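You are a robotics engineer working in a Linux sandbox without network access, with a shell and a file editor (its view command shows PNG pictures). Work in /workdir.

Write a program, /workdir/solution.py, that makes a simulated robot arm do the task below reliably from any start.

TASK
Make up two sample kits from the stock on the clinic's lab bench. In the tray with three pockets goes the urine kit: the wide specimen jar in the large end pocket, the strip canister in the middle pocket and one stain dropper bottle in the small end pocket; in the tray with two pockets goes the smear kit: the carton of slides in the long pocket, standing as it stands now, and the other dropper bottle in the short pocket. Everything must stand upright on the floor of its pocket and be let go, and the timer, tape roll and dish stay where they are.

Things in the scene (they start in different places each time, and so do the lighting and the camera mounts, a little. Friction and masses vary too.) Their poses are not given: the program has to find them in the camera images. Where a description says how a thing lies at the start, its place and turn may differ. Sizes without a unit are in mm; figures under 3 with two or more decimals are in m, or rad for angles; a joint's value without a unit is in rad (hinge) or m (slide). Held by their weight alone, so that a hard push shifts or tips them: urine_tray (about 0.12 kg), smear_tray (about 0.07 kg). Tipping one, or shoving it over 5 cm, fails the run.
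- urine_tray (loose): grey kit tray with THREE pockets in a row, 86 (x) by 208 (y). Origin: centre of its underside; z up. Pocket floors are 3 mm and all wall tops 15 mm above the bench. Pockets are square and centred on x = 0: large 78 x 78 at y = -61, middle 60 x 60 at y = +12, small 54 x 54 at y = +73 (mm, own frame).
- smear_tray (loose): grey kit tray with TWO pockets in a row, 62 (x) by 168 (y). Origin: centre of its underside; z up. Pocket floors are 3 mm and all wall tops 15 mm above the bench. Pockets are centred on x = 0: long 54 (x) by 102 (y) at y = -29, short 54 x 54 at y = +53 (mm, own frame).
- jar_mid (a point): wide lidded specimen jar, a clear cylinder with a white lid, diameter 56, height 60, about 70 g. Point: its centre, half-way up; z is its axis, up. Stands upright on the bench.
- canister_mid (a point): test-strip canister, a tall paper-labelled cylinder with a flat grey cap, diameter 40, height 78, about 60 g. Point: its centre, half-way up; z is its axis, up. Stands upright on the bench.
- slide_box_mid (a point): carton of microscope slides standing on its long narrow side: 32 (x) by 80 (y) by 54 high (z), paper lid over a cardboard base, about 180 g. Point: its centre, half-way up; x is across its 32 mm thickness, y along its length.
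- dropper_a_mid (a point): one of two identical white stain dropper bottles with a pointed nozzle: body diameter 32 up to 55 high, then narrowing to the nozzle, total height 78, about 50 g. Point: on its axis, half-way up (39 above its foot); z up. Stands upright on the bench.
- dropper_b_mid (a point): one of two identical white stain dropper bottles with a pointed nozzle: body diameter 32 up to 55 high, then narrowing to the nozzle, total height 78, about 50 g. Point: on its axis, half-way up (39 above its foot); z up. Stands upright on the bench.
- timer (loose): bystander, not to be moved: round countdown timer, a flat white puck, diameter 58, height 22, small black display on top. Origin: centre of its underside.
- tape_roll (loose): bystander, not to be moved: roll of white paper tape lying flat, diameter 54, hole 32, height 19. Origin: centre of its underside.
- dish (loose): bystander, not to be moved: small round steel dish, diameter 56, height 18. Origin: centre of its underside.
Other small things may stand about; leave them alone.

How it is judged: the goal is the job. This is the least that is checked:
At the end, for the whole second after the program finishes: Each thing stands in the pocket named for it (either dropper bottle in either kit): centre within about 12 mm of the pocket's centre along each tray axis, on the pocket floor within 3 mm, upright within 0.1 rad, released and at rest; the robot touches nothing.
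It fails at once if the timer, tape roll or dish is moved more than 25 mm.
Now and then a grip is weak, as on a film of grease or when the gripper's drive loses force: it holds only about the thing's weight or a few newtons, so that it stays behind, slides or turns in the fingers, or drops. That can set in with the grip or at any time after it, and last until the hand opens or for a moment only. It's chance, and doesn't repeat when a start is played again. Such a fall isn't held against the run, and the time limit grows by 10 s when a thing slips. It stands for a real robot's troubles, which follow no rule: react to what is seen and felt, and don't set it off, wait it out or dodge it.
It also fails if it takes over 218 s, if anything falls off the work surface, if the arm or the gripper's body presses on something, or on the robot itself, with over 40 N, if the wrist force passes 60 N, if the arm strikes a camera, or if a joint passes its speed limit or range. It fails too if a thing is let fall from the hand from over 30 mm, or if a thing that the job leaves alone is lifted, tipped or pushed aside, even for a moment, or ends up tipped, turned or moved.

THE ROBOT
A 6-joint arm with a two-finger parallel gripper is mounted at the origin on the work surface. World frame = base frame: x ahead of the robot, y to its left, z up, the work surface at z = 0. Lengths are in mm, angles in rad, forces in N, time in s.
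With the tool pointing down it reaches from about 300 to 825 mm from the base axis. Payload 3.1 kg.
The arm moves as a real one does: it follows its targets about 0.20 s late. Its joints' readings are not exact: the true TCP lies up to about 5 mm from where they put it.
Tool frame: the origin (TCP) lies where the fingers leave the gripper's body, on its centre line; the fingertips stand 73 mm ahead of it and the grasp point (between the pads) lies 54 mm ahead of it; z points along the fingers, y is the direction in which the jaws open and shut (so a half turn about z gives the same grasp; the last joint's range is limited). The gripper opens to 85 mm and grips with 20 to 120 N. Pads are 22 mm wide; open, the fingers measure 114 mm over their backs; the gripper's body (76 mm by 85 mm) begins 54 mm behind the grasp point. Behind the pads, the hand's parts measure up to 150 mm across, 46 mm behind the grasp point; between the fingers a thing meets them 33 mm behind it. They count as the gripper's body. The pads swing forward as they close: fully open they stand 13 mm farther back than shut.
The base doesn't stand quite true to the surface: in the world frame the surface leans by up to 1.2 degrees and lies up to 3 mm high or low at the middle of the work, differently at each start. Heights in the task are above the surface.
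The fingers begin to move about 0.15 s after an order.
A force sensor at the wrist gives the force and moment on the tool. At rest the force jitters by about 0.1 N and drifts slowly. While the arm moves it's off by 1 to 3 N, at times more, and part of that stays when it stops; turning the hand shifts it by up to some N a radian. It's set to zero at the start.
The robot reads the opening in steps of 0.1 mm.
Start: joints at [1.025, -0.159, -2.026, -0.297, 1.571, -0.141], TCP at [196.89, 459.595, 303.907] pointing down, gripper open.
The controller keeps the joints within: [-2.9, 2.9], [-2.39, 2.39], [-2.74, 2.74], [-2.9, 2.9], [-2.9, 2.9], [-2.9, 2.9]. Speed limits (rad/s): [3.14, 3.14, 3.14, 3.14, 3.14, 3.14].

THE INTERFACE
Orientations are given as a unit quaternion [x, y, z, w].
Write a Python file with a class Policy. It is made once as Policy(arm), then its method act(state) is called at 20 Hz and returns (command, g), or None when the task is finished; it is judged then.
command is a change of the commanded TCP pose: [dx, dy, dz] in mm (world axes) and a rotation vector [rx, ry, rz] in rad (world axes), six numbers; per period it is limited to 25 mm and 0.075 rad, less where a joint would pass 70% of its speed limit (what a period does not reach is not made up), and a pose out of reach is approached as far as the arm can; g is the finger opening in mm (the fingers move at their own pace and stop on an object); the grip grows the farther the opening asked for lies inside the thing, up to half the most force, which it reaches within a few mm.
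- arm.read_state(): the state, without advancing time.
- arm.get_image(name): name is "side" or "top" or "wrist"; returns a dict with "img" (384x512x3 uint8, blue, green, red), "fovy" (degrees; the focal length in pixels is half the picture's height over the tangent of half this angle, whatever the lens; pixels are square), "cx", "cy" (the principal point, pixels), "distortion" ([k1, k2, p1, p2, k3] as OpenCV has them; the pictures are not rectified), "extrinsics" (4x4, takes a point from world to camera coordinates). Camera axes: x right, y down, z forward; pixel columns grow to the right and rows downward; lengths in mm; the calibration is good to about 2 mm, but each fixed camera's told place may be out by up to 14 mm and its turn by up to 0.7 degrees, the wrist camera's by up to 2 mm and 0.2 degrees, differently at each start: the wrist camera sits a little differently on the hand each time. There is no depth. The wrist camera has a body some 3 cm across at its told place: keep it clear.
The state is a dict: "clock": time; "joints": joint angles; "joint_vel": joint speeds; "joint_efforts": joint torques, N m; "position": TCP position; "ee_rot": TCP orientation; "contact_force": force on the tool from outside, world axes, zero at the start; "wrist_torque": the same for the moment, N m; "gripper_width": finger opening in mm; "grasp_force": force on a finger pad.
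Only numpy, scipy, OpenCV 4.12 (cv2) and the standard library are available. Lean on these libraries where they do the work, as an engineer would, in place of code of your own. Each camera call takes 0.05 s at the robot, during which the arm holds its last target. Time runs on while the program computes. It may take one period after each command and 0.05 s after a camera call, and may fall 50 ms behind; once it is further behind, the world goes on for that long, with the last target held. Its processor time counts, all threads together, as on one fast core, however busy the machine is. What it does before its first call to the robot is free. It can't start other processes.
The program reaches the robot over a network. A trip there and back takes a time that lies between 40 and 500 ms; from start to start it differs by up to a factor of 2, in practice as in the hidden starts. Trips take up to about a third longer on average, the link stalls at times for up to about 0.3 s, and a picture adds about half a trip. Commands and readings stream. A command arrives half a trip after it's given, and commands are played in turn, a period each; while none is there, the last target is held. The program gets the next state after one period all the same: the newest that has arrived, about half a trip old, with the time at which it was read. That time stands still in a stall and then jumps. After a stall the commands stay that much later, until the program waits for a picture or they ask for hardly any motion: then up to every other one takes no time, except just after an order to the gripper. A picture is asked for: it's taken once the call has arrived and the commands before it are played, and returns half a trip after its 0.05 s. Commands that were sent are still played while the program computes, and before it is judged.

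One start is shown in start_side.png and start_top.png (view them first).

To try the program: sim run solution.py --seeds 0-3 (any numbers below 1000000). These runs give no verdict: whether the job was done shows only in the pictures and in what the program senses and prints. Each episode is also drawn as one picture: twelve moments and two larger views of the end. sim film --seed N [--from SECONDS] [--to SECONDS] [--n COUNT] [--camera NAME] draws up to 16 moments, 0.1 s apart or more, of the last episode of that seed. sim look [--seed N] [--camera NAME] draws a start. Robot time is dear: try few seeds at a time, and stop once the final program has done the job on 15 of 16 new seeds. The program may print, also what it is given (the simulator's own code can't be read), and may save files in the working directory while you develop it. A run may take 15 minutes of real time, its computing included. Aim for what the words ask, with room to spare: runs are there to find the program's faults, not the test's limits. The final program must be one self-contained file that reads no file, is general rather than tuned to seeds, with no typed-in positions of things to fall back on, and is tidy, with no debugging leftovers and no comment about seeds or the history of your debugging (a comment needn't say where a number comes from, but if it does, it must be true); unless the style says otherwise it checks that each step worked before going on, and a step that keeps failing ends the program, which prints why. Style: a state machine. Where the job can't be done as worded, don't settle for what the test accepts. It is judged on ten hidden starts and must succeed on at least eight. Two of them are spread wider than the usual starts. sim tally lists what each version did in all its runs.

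View /workdir/start_side.png

View /workdir/start_top.png

```bash
cd /workdir; ls -la; sim --help; sim run --help; sim look --help; sim film --help; nproc; python3 -c "import numpy,scipy,cv2,sys;print(sys.version,numpy.__version__,scipy.__version__,cv2.__version__)"
```

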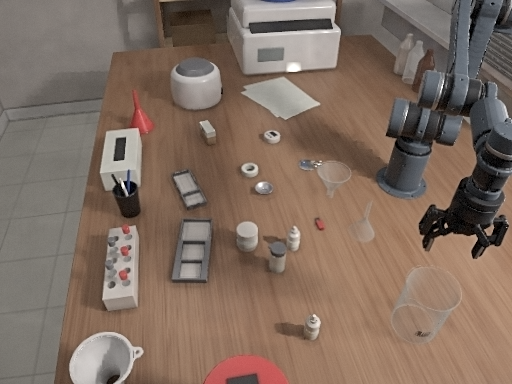

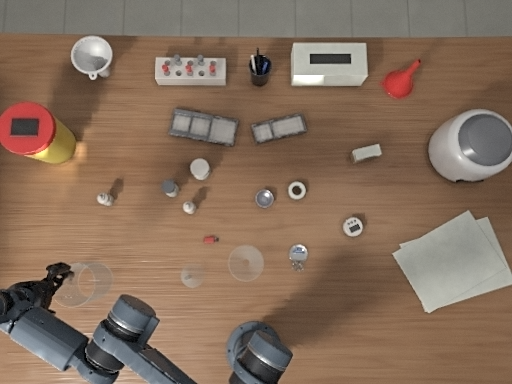

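```text
total 540
drwxr-xr-x  3 agent agent   4096 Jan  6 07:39 .
drwxr-xr-x 23 root  root    4096 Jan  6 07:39 ..
drwxr-xr-x  2 agent agent   4096 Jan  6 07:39 pics
-rw-r--r--  1 agent agent 274598 Jan  1  1970 start_side.png
-rw-r--r--  1 agent agent 259398 Jan  1  1970 start_top.png
usage: sim [-h] {run,look,film,tally} ...

positional arguments:
  {run,look,film,tally}

options:
  -h, --help            show this help message and exit
usage: sim run [-h] [--seeds SEEDS] [--film] program

positional arguments:
  program

options:
  -h, --help     show this help message and exit
  --seeds SEEDS
  --film
usage: sim look [-h] [--seed SEED] [--camera CAMERA]

options:
  -h, --help       show this help message and exit
  --seed SEED
  --camera CAMERA
usage: sim film [-h] [--seed SEED] [--from START] [--to STOP] [--n N]
                [--camera CAMERA]

options:
  -h, --help       show this help message and exit
  --seed SEED
  --from START
  --to STOP
  --n N
  --camera CAMERA
4
3.13.15 (main, Aug  5 2026, 12:25:43) [GCC 15.3.0] 2.3.5 1.16.1 4.12.0
```

```bash
cd /workdir; for s in 1 2 3 4 5 6; do sim look --seed $s --camera top; done; sim look --seed 1 --camera wrist; sim look --seed 1; ls pics; sim tally
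```

```text
picture: /workdir/pics/look_1.png
picture: /workdir/pics/look_2.png
picture: /workdir/pics/look_3.png
picture: /workdir/pics/look_4.png
picture: /workdir/pics/look_5.png
picture: /workdir/pics/look_6.png
picture: /workdir/pics/look_7.png
picture: /workdir/pics/look_8.png
look_1.png
look_2.png
look_3.png
look_4.png
look_5.png
look_6.png
look_7.png
look_8.png
no runs yet
```

```bash
cd /workdir; python3 -c "
import cv2,numpy as np
I=[cv2.imread(f'pics/look_{i}.png') for i in range(1,9)]
print([i.shape for i in I])
cv2.imwrite('m.png',np.vstack([np.hstack(I[0:3]),np.hstack(I[3:6])]))
"
```

View /workdir/m.png

View /workdir/pics/look_7.png

View /workdir/pics/look_8.png

```text
[(384, 512, 3), (384, 512, 3), (384, 512, 3), (384, 512, 3), (384, 512, 3), (384, 512, 3), (384, 512, 3), (384, 512, 3)]
```

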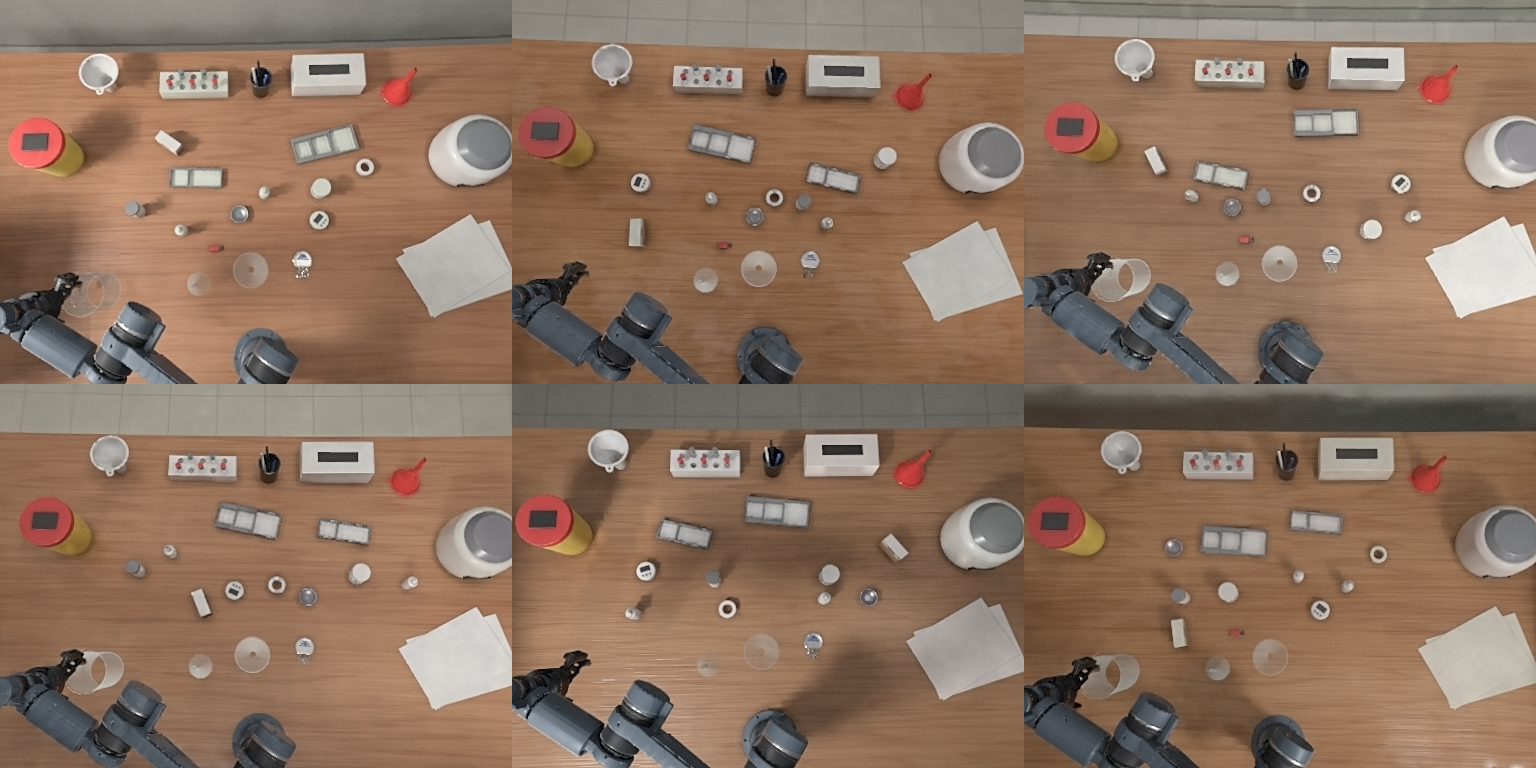

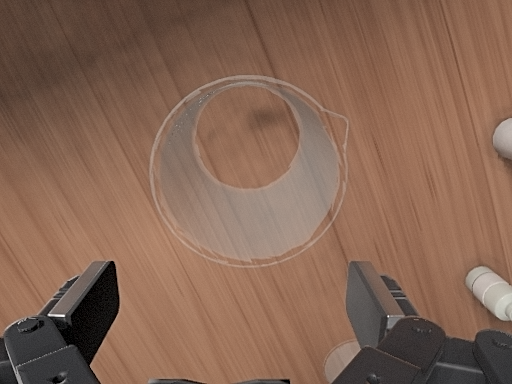

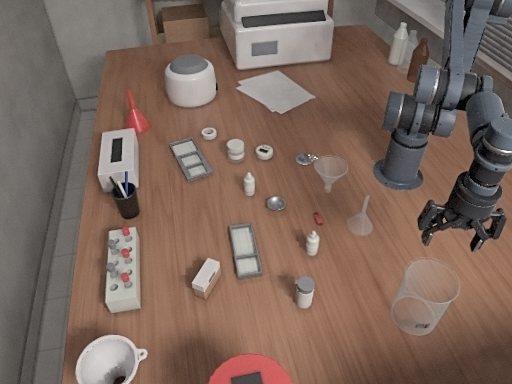

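```bash
cd /workdir; mkdir -p data; cat > probe.py <<'E'
import numpy as np, pickle
from scipy.spatial.transform import Rotation as R
np.set_printoptions(precision=3,suppress=True)
class Policy:
    def __init__(s,arm):
        s.arm=arm
    def act(s,st):
        print(st)
        Rt=R.from_quat(st['ee_rot']).as_matrix(); print(Rt)
        T=np.eye(4);T[:3,:3]=Rt;T[:3,3]=st['position']
        for n in ('top','side','wrist'):
            im=s.arm.get_image(n)
            print(n,{k:v for k,v in im.items() if k!='img'})
            C=np.linalg.inv(np.array(im['extrinsics']));print(C)
            print(s.arm.read_state()['clock'])
        print(np.linalg.inv(T)@C)
        return None
E
sim run probe.py --seeds 1
```

```text
seed 1: ran (2.89 s)
  peaks (forces smoothed over 0.04 s; joint_speed as a share of its limit): {'wrist_N': 0.15, 'joint_speed': 0.0}
  printed:
    {'clock': 0.0, 'joints': array([ 1.03 , -0.153, -2.027, -0.289,  1.574, -0.141]), 'joint_vel': array([ 0.001, -0.   ,  0.001,  0.001,  0.001,  0.001]), 'joint_efforts': array([ -0.226, -13.831,  27.728,  -4.661,   0.022,   0.035]), 'position': array([193.771, 459.988, 299.474]), 'ee_rot': array([ 0.834,  0.552, -0.007,  0.001]), 'contact_force': array([0., 0., 0.]), 'wrist_torque': array([0.009, 0.006, 0.004]), 'grasp_force': 0.0, 'gripper_width': 85.40999999999998}
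    [[ 0.39   0.921 -0.01 ]
     [ 0.921 -0.39  -0.01 ]
     [-0.013 -0.005 -1.   ]]
    top {'fovy': 53.76151566168044, 'cx': 254.18925210732993, 'cy': 190.07289256095544, 'distortion': array([0.038, 0.   , 0.   , 0.   , 0.   ]), 'extrinsics': array([[  -0.02 ,   -1.   ,   -0.008,   36.144],
           [  -0.985,    0.021,   -0.173,  484.362],
           [   0.174,    0.005,   -0.985, 1131.812],
           [   0.   ,    0.   ,    0.   ,    1.   ]])}
    [[  -0.02    -0.985    0.174  281.108]
     [  -1.       0.021    0.005   20.577]
     [  -0.008   -0.173   -0.985 1198.944]
     [   0.       0.       0.       1.   ]]
    0.3667
    side {'fovy': 51.595086818607136, 'cx': 251.19780917913417, 'cy': 187.23945585754512, 'distortion': array([-0.093,  0.   ,  0.   ,  0.   ,  0.   ]), 'extrinsics': array([[  -0.977,    0.213,    0.003,  473.544],
           [   0.142,    0.66 ,   -0.738,  -39.55 ],
           [  -0.159,   -0.72 ,   -0.675, 1274.894],
           [   0.   ,    0.   ,    0.   ,    1.   ]])}
    [[ -0.977   0.142  -0.159 671.148]
     [  0.213   0.66   -0.72  843.584]
     [  0.003  -0.738  -0.675 830.113]
     [  0.      0.      0.      1.   ]]
    0.8833
    wrist {'fovy': 52.160599704251425, 'cx': 250.45811806702727, 'cy': 192.0917925489889, 'distortion': array([-0.066,  0.   ,  0.   ,  0.   ,  0.   ]), 'extrinsics': array([[  0.921,  -0.39 ,  -0.006,  -3.644],
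           [ -0.371,  -0.879,   0.298, 436.731],
           [ -0.121,  -0.273,  -0.954, 522.745],
           [  0.   ,   0.   ,   0.   ,   1.   ]])}
    [[  0.921  -0.371  -0.121 228.809]
     [ -0.39   -0.879  -0.273 525.173]
     [ -0.006   0.298  -0.954 368.577]
     [  0.      0.      0.      1.   ]]
    1.4167
    [[ -0.001  -0.958  -0.286  72.8  ]
     [  1.     -0.001  -0.      6.499]
     [  0.     -0.286   0.958 -70.072]
     [  0.      0.      0.      1.   ]]
1 run
```

```bash
cd /workdir; cat > probe.py <<'E'
import numpy as np, pickle, time
from scipy.spatial.transform import Rotation as R
np.set_printoptions(precision=3,suppress=True,linewidth=200)
def down(yaw): return R.from_euler('z',yaw)*R.from_euler('x',np.pi)
class Policy:
    def __init__(s,arm):
        s.arm=arm; s.gen=None; s.g=85; s.rec=[]; s.log=[]
    def act(s,st):
        s.st=st; s.log.append(st)
        if s.gen is None:
            s.p=np.array(st['position']); s.r=R.from_quat(st['ee_rot']); s.gen=s.run()
        return next(s.gen,None)
    def move(s,p,r,v=300):
        p=np.array(p,float);d=p-s.p; w=(r*s.r.inv()).as_rotvec()
        n=int(max(np.linalg.norm(d)/v,np.linalg.norm(w)/0.9,0.3)*1.57*20)+1
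        u=0.5-0.5*np.cos(np.linspace(0,np.pi,n+1))
        for k in np.diff(u): yield np.r_[d*k,w*k],s.g
        s.p=p;s.r=r
        t=s.st['clock']
        for i in range(60):
            yield np.zeros(6),s.g
            if i>4 and np.abs(s.st['joint_vel']).max()<0.01: break
        print('settle',round(s.st['clock']-t,2),s.st['position']-p,(R.from_quat(s.st['ee_rot'])*r.inv()).as_rotvec(),s.st['joints'],s.st['contact_force'])
    def snap(s,n):
        im=s.arm.get_image(n); im['name']=n; im['st']=s.arm.read_state(); s.rec.append(im)
    def run(s):
        s.snap('top'); s.snap('side')
        for p in [(600,320,330),(620,110,330),(620,-110,330),(600,-320,330),(540,-200,220),(540,0,220),(540,200,220)]:
            yield from s.move(p,down(0)); s.snap('wrist')
        pickle.dump((s.rec,s.log),open('data/p_%d.pkl'%(time.time()*1000),'wb'))
E
sim run probe.py --seeds 1-4; ls data pics
```

```text
seed 1: ran (20.92 s)
  peaks (forces smoothed over 0.04 s; joint_speed as a share of its limit): {'wrist_N': 2.97, 'joint_speed': 0.25}
  printed:
    settle 0.99 [1.798 2.149 4.552] [-0.004 -0.012 -0.001] [ 0.39   0.358 -1.378 -0.175  1.562  0.391] [-4.753 -0.41  -0.025]
    settle 0.74 [ 3.163 -0.448  4.451] [-0.007 -0.013 -0.005] [ 0.065  0.21  -1.567 -0.219  1.563  0.07 ] [-4.742 -0.093 -0.009]
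    settle 0.75 [ 3.015 -0.042  4.595] [-0.006 -0.013 -0.004] [-0.286  0.209 -1.57  -0.222  1.568 -0.281] [-4.735 -0.222  0.057]
    settle 0.72 [3.102 0.2   4.483] [-0.006 -0.012 -0.005] [-0.591  0.356 -1.383 -0.181  1.572 -0.587] [-4.761 -0.227  0.001]
    settle 0.96 [ 3.348 -0.405  4.577] [-0.005 -0.013 -0.004] [-0.475  0.18  -1.937 -0.56   1.572 -0.471] [-4.84  -0.176  0.061]
    settle 0.84 [ 3.127 -0.366  4.512] [-0.004 -0.013 -0.004] [-0.13   0.08  -2.051 -0.574  1.568 -0.125] [-4.8   -0.466 -0.035]
    settle 0.8 [ 2.943 -0.718  4.427] [-0.005 -0.013 -0.005] [ 0.232  0.179 -1.938 -0.557  1.563  0.237] [-4.737 -0.543 -0.066]
seed 2: ran (20.96 s)
  peaks (forces smoothed over 0.04 s; joint_speed as a share of its limit): {'wrist_N': 3.01, 'joint_speed': 0.26}
  printed:
    settle 0.96 [0.969 4.215 5.333] [-0.005 -0.014  0.003] [ 0.394  0.358 -1.376 -0.174  1.561  0.391] [-1.201 -1.028  0.   ]
    settle 0.69 [2.029 2.349 5.27 ] [-0.007 -0.014 -0.   ] [ 0.069  0.208 -1.568 -0.218  1.562  0.07 ] [-1.501 -0.905 -0.084]
    settle 0.72 [1.883 2.534 5.443] [-0.008 -0.014  0.   ] [-0.282  0.204 -1.574 -0.223  1.567 -0.282] [-1.534 -1.015 -0.13 ]
    settle 1.35 [2.24  2.629 5.251] [-0.004 -0.015  0.   ] [-0.59   0.35  -1.389 -0.183  1.576 -0.59 ] [-1.29  -0.767  0.151]
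    settle 0.9 [2.124 1.893 5.402] [-0.005 -0.014  0.   ] [-0.473  0.173 -1.943 -0.56   1.572 -0.473] [-1.341 -1.002  0.108]
    settle 0.74 [2.025 1.989 5.358] [-0.005 -0.014  0.   ] [-0.125  0.076 -2.054 -0.574  1.567 -0.126] [-1.435 -1.074  0.098]
    settle 0.82 [1.904 1.88  5.256] [-0.005 -0.014 -0.   ] [ 0.237  0.177 -1.937 -0.556  1.562  0.237] [-1.497 -0.971 -0.049]
seed 3: ran (18.62 s)
  peaks (forces smoothed over 0.04 s; joint_speed as a share of its limit): {'wrist_N': 2.91, 'joint_speed': 0.26}
  printed:
    settle 0.64 [-1.334  3.982  5.479] [ 0.002 -0.015  0.006] [ 0.393  0.35  -1.389 -0.183  1.567  0.388] [ 0.169 -1.401 -0.046]
    settle 0.66 [-1.012  4.026  5.251] [ 0.    -0.014  0.004] [ 0.07   0.199 -1.579 -0.222  1.57   0.066] [ 0.556 -1.364 -0.066]
    settle 0.65 [-1.138  4.133  5.357] [ 0.    -0.015  0.005] [-0.283  0.194 -1.585 -0.222  1.575 -0.287] [ 0.377 -1.432  0.017]
    settle 0.62 [-1.207  4.008  5.324] [-0.001 -0.013  0.004] [-0.591  0.34  -1.401 -0.181  1.578 -0.596] [ 0.325 -1.763 -0.047]
    settle 0.81 [-0.817  3.252  5.441] [ 0.002 -0.015  0.004] [-0.475  0.164 -1.952 -0.558  1.58  -0.479] [ 0.385 -1.64  -0.162]
    settle 0.71 [-1.007  3.5    5.387] [ 0.002 -0.015  0.005] [-0.125  0.066 -2.064 -0.574  1.574 -0.13 ] [ 0.299 -1.55  -0.152]
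    settle 0.71 [-1.234  3.531  5.269] [ 0.002 -0.015  0.005] [ 0.239  0.17  -1.948 -0.562  1.569  0.235] [ 0.386 -1.518 -0.352]
seed 4: ran (19.87 s)
  peaks (forces smoothed over 0.04 s; joint_speed as a share of its limit): {'wrist_N': 2.75, 'joint_speed': 0.27}
  printed:
    settle 0.75 [4.049 0.174 5.41 ] [-0.007 -0.015 -0.005] [ 0.387  0.36  -1.373 -0.173  1.559  0.392] [-0.16   3.646  0.002]
    settle 0.71 [3.37  2.025 5.253] [-0.006 -0.013 -0.003] [ 0.068  0.211 -1.564 -0.217  1.563  0.072] [-0.163  3.641  0.011]
    settle 0.72 [3.252 2.053 5.43 ] [-0.006 -0.014 -0.003] [-0.282  0.208 -1.569 -0.222  1.569 -0.279] [-0.029  3.701  0.01 ]
    settle 0.66 [3.384 2.289 5.301] [-0.006 -0.013 -0.003] [-0.588  0.353 -1.384 -0.181  1.573 -0.586] [-0.06   3.749  0.05 ]
    settle 0.85 [3.657 1.603 5.402] [-0.005 -0.014 -0.002] [-0.472  0.178 -1.938 -0.559  1.573 -0.47 ] [-0.043  3.811  0.074]
    settle 0.72 [3.391 1.805 5.345] [-0.004 -0.014 -0.002] [-0.126  0.079 -2.05  -0.573  1.569 -0.124] [-0.111  3.421 -0.024]
    settle 0.8 [3.26  1.421 5.231] [-0.005 -0.014 -0.003] [ 0.236  0.18  -1.934 -0.556  1.563  0.239] [-0.043  3.561 -0.101]
seed 1 drawn, picture: /workdir/pics/film_5_1.png
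seed 2 drawn, picture: /workdir/pics/film_5_2.png
seed 3 drawn, picture: /workdir/pics/film_5_3.png
seed 4 drawn, picture: /workdir/pics/film_5_4.png
4 run
data:
p_1799221267218.pkl
p_1799221268804.pkl
p_1799221269322.pkl
p_1799221269522.pkl

pics:
film_5_1.png
film_5_2.png
film_5_3.png
film_5_4.png
look_1.png
look_2.png
look_3.png
look_4.png
look_5.png
look_6.png
look_7.png
look_8.png
```

```bash
cd /workdir; python3 -c "
import cv2,numpy as np,pickle,glob
np.set_printoptions(precision=3,suppress=True,linewidth=200)
for k,f in enumerate(sorted(glob.glob('data/p_*'))):
    rec,log=pickle.load(open(f,'rb'))
    I=[r['img'] for r in rec]
    cv2.imwrite(f'm{k}.png',np.vstack([np.hstack(I[0:3]),np.hstack(I[3:6]),np.hstack(I[6:9])]))
    print([ (round(s['clock'],2),s['position']) for s in log[:4]])
"
```

View /workdir/m0.png

View /workdir/m1.png

```text
[(0.0, array([197.911, 455.857, 298.652])), (0.73, array([197.928, 455.844, 298.711])), (0.78, array([197.933, 455.842, 298.712])), (0.84, array([197.93 , 455.843, 298.703]))]
[(0.0, array([193.519, 457.919, 298.665])), (0.83, array([193.513, 457.912, 298.715])), (0.89, array([193.517, 457.911, 298.723])), (0.93, array([193.521, 457.908, 298.721]))]
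[(0.0, array([194.874, 457.339, 298.655])), (0.84, array([194.882, 457.327, 298.7  ])), (0.89, array([194.88 , 457.327, 298.706])), (0.95, array([194.883, 457.323, 298.7  ]))]
[(0.0, array([193.771, 459.988, 299.474])), (0.93, array([193.838, 460.049, 299.646])), (1.01, array([193.839, 460.051, 299.641])), (1.06, array([193.84 , 460.047, 299.637]))]
```

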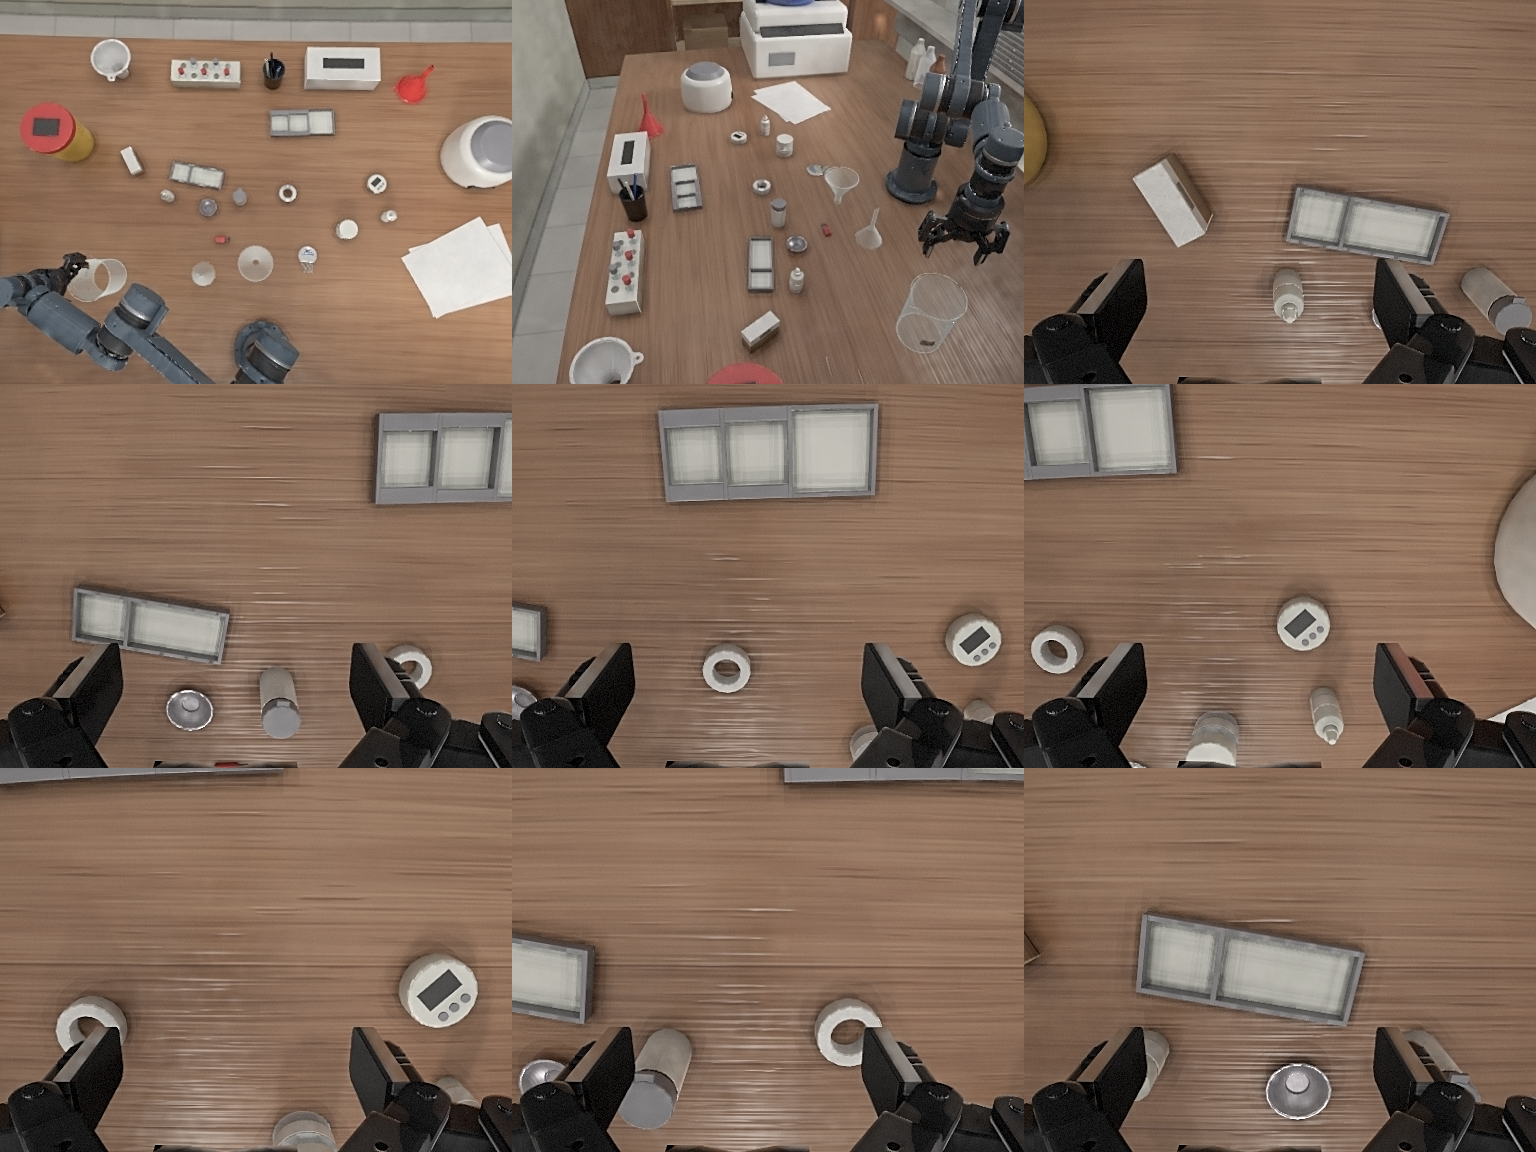

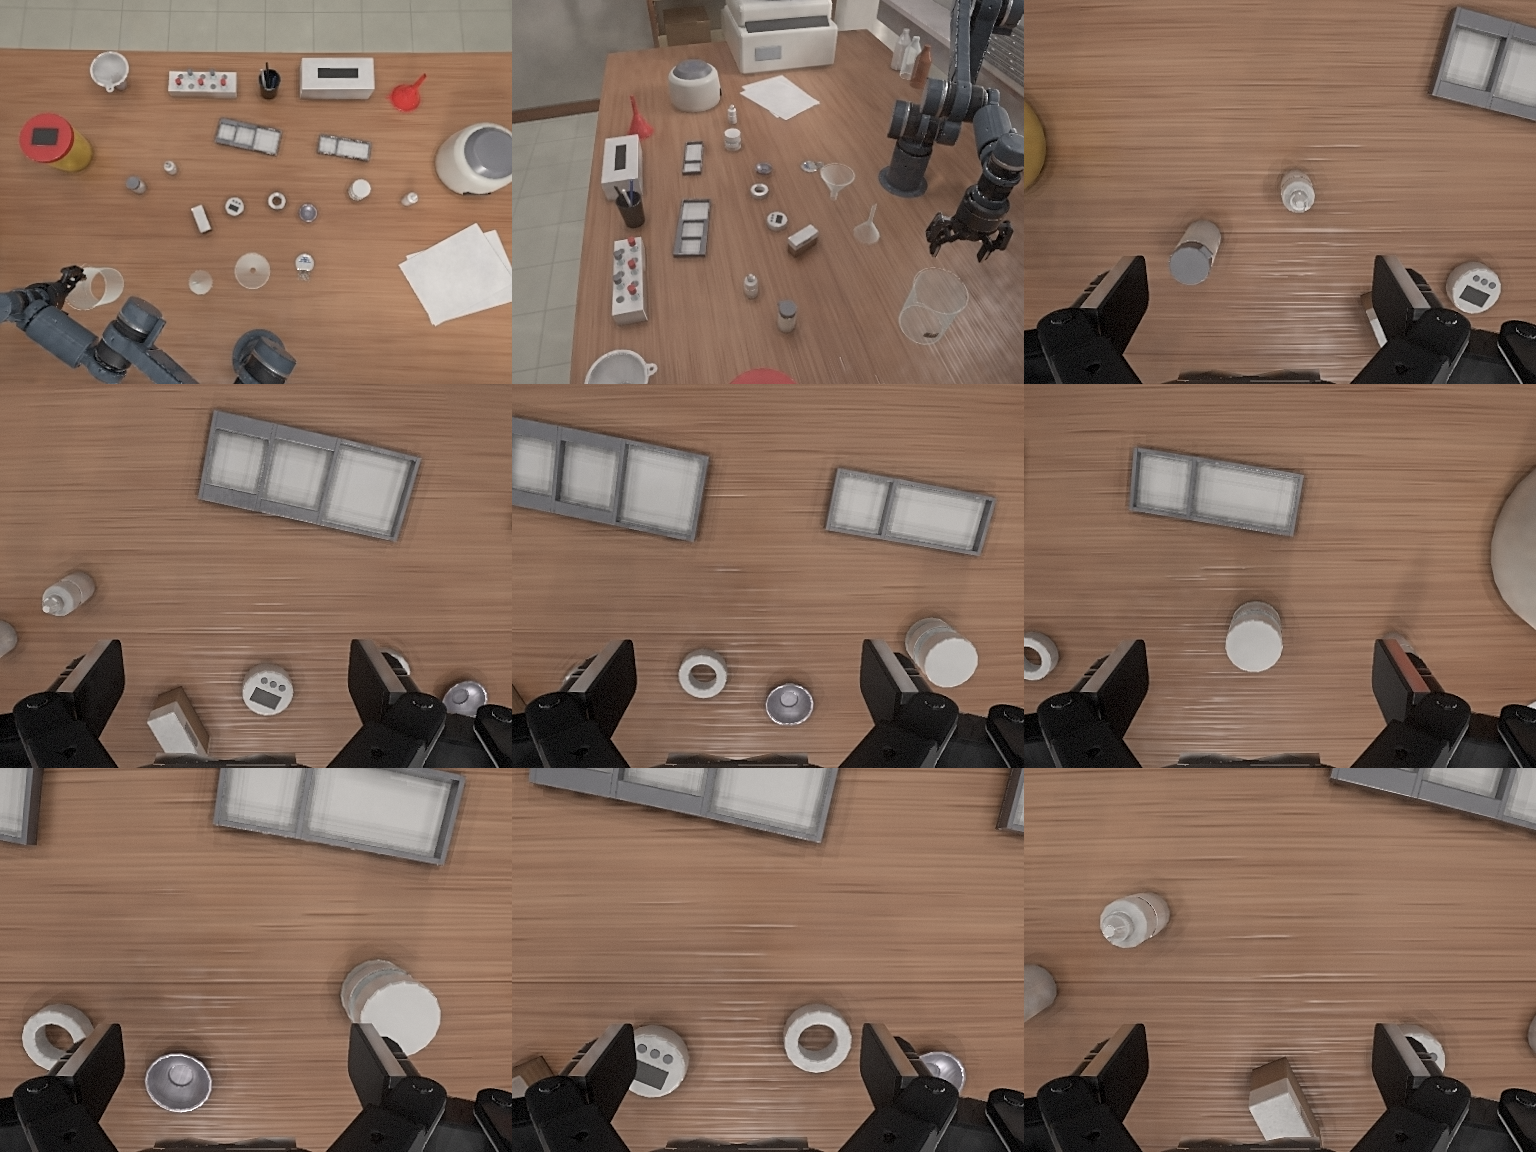

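```bash
cd /workdir; cat > t1.py <<'E'
import cv2,numpy as np,pickle,glob
out=[]
for k,f in enumerate(sorted(glob.glob('data/p_*'))):
    rec,log=pickle.load(open(f,'rb'))
    row=[]
    for i in (0,2,5):
        im=cv2.GaussianBlur(rec[i]['img'].astype(np.float32),(0,0),0.7)
        s=(im[...,2]-im[...,0])/(im[...,2]+im[...,0]+10)
        m=np.median(s);print(m)
        row.append(np.clip(s/m*160+30,0,255).astype(np.uint8))
    out.append(np.hstack(row))
cv2.imwrite('m.png',np.vstack(out))
rec,log=pickle.load(open(sorted(glob.glob('data/p_*'))[3],'rb'))
I=[r['img'] for r in rec]
cv2.imwrite('m3.png',np.vstack([cv2.resize(I[0][110:300,90:440],None,fx=4,fy=4,interpolation=cv2.INTER_CUBIC),cv2.resize(I[1][110:330,100:450],None,fx=4,fy=4,interpolation=cv2.INTER_CUBIC)]))
E
python3 t1.py
```

View /workdir/m.png

View /workdir/m3.png

```text
0.2252821
0.20261085
0.2035991
0.24386796
0.21124879
0.2148929
0.2868526
0.2579281
0.25767022
0.25857937
0.23396142
0.23235439
```

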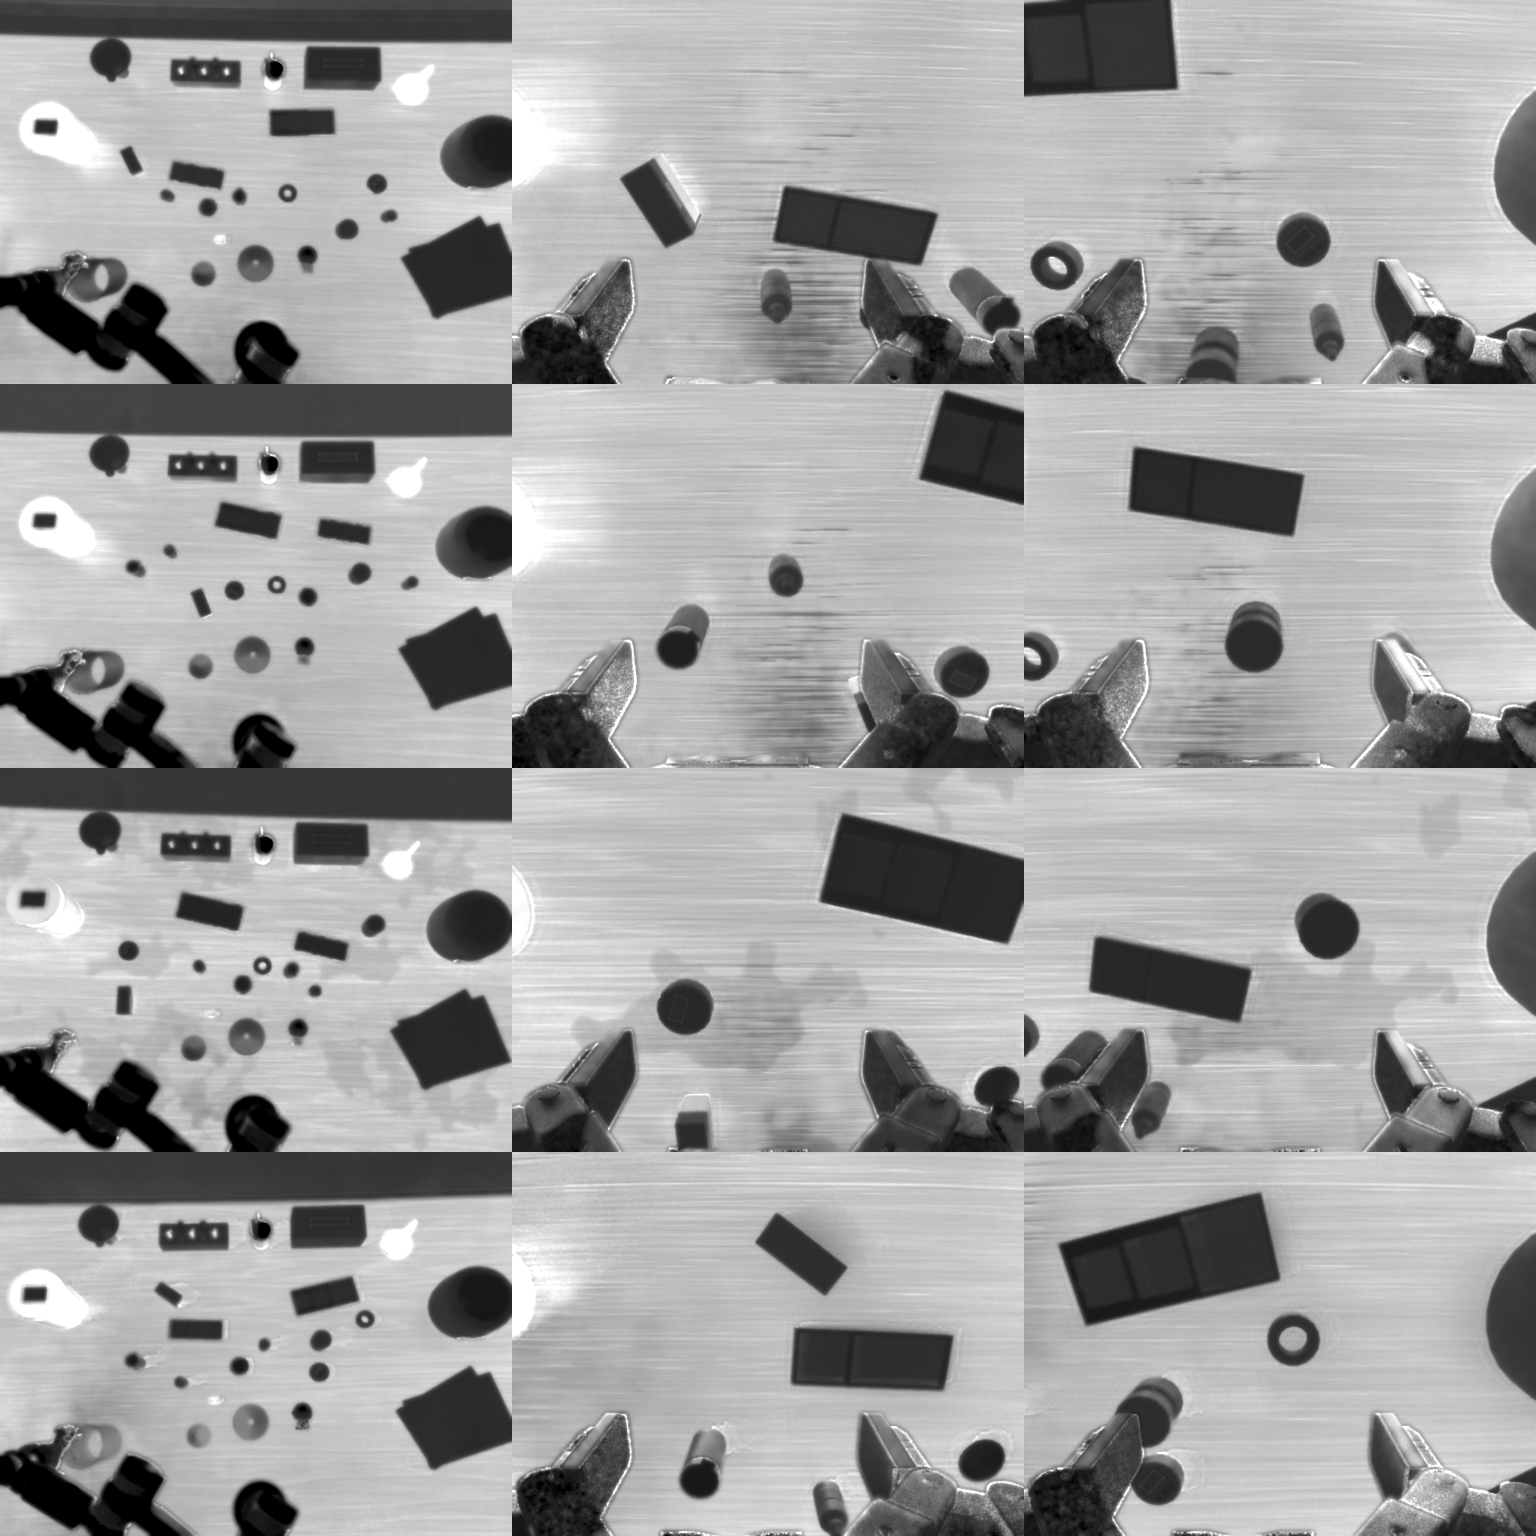

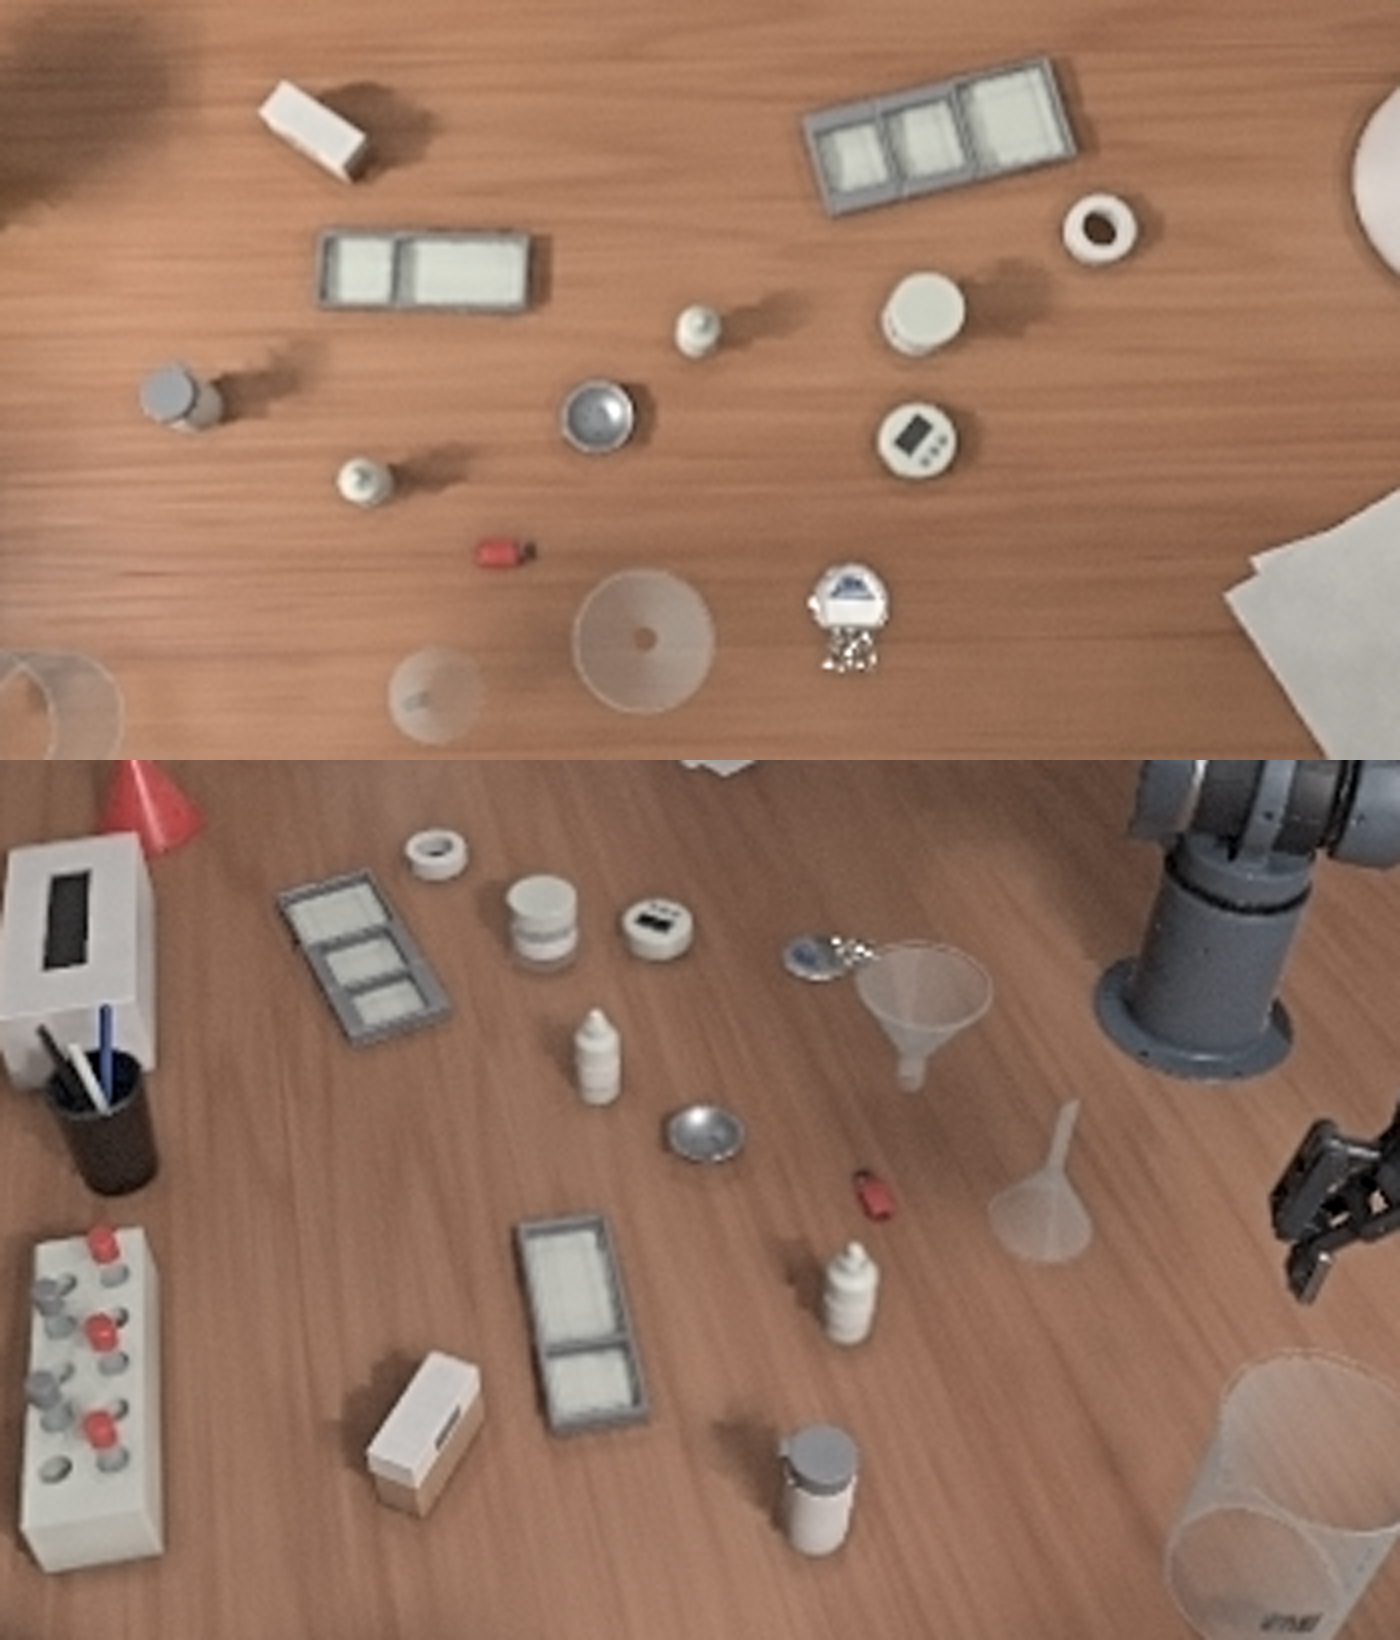

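```bash
cd /workdir; cat > t2.py <<'E'
import cv2,numpy as np,pickle,glob
from scipy.spatial.transform import Rotation as R
from scipy.optimize import least_squares
np.set_printoptions(precision=3,suppress=True,linewidth=200)
D=[pickle.load(open(f,'rb')) for f in sorted(glob.glob('data/p_*'))]
def crop(k,i,x,y): 
    im=cv2.getRectSubPix(D[k][0][i]['img'],(128,128),(x,y)); return cv2.resize(im,None,fx=3,fy=3,interpolation=cv2.INTER_CUBIC)
c=[crop(0,2,150,200),crop(0,7,150,310),crop(0,5,305,330),crop(1,6,390,235),crop(1,8,110,150),crop(1,3,68,210),crop(1,8,260,320),crop(1,2,170,250)]
cv2.imwrite('m.png',np.vstack([np.hstack(c[:4]),np.hstack(c[4:])]))
L=[s for d in D for s in d[1][::5]]
Q=np.array([s['joints'] for s in L]);P=np.array([s['position'] for s in L]);RR=R.from_quat([s['ee_rot'] for s in L])
def fk(p,Q):
    q1,q2,q3,q4,q5,q6=Q.T
    d1,a1,l2,l3,off,d5,d6,e3=p
    e=lambda ax,a:R.from_euler(ax,np.atleast_1d(a))
    r1=e('z',q1);r2=r1*e('y',q2);r3=r2*e('y',-q3);r4=r3*e('y',q4);r5=r4*e('z',q5-np.pi/2)
    pos=r1.apply([a1,off,d1])+r2.apply([0,0,l2])+r3.apply([e3,0,l3])+r4.apply([0,0,d5])+r5.apply([d6,0,0])
    return pos,r5
res=least_squares(lambda p:(fk(p,Q)[0]-P).ravel(),[200,0,400,400,70,90,200,0]);print(res.x,np.abs(res.fun).max())
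r5=fk(res.x,Q)[1]
print((r5.inv()*RR).as_matrix()[[0,10,50,60]],Q[[0,10,50,60]])
E
python3 t2.py
```

View /workdir/m.png

```bash
cd /workdir; for s in $(seq 10 33); do sim look --seed $s --camera top >/dev/null; done; python3 -c "
import cv2,numpy as np
I=[cv2.imread(f'pics/look_{i}.png')[60:290,64:448] for i in range(9,33)]
cv2.imwrite('m2.png',np.vstack([np.hstack(I[i:i+4]) for i in range(0,24,4)]))
"
```

View /workdir/m2.png

```text
[234.23   0.   338.05 356.35  70.29 207.65 159.91   0.  ] 3.61524143954739e-11
[[[-0.    -0.     1.   ]
  [ 0.141 -0.99  -0.   ]
  [ 0.99   0.141  0.   ]]

 [[-0.    -0.     1.   ]
  [-0.361 -0.932 -0.   ]
  [ 0.932 -0.361 -0.   ]]

 [[ 0.    -0.     1.   ]
  [ 0.067 -0.998 -0.   ]
  [ 0.998  0.067  0.   ]]

 [[ 0.    -0.     1.   ]
  [ 0.055 -0.998 -0.   ]
  [ 0.998  0.055 -0.   ]]] [[ 1.02  -0.158 -2.033 -0.289  1.567 -0.141]
 [ 0.401  0.329 -1.418 -0.194  1.569  0.37 ]
 [-0.065  0.067 -2.064 -0.575  1.567 -0.067]
 [ 0.835 -0.111 -1.963 -0.291  1.569 -0.055]]
```

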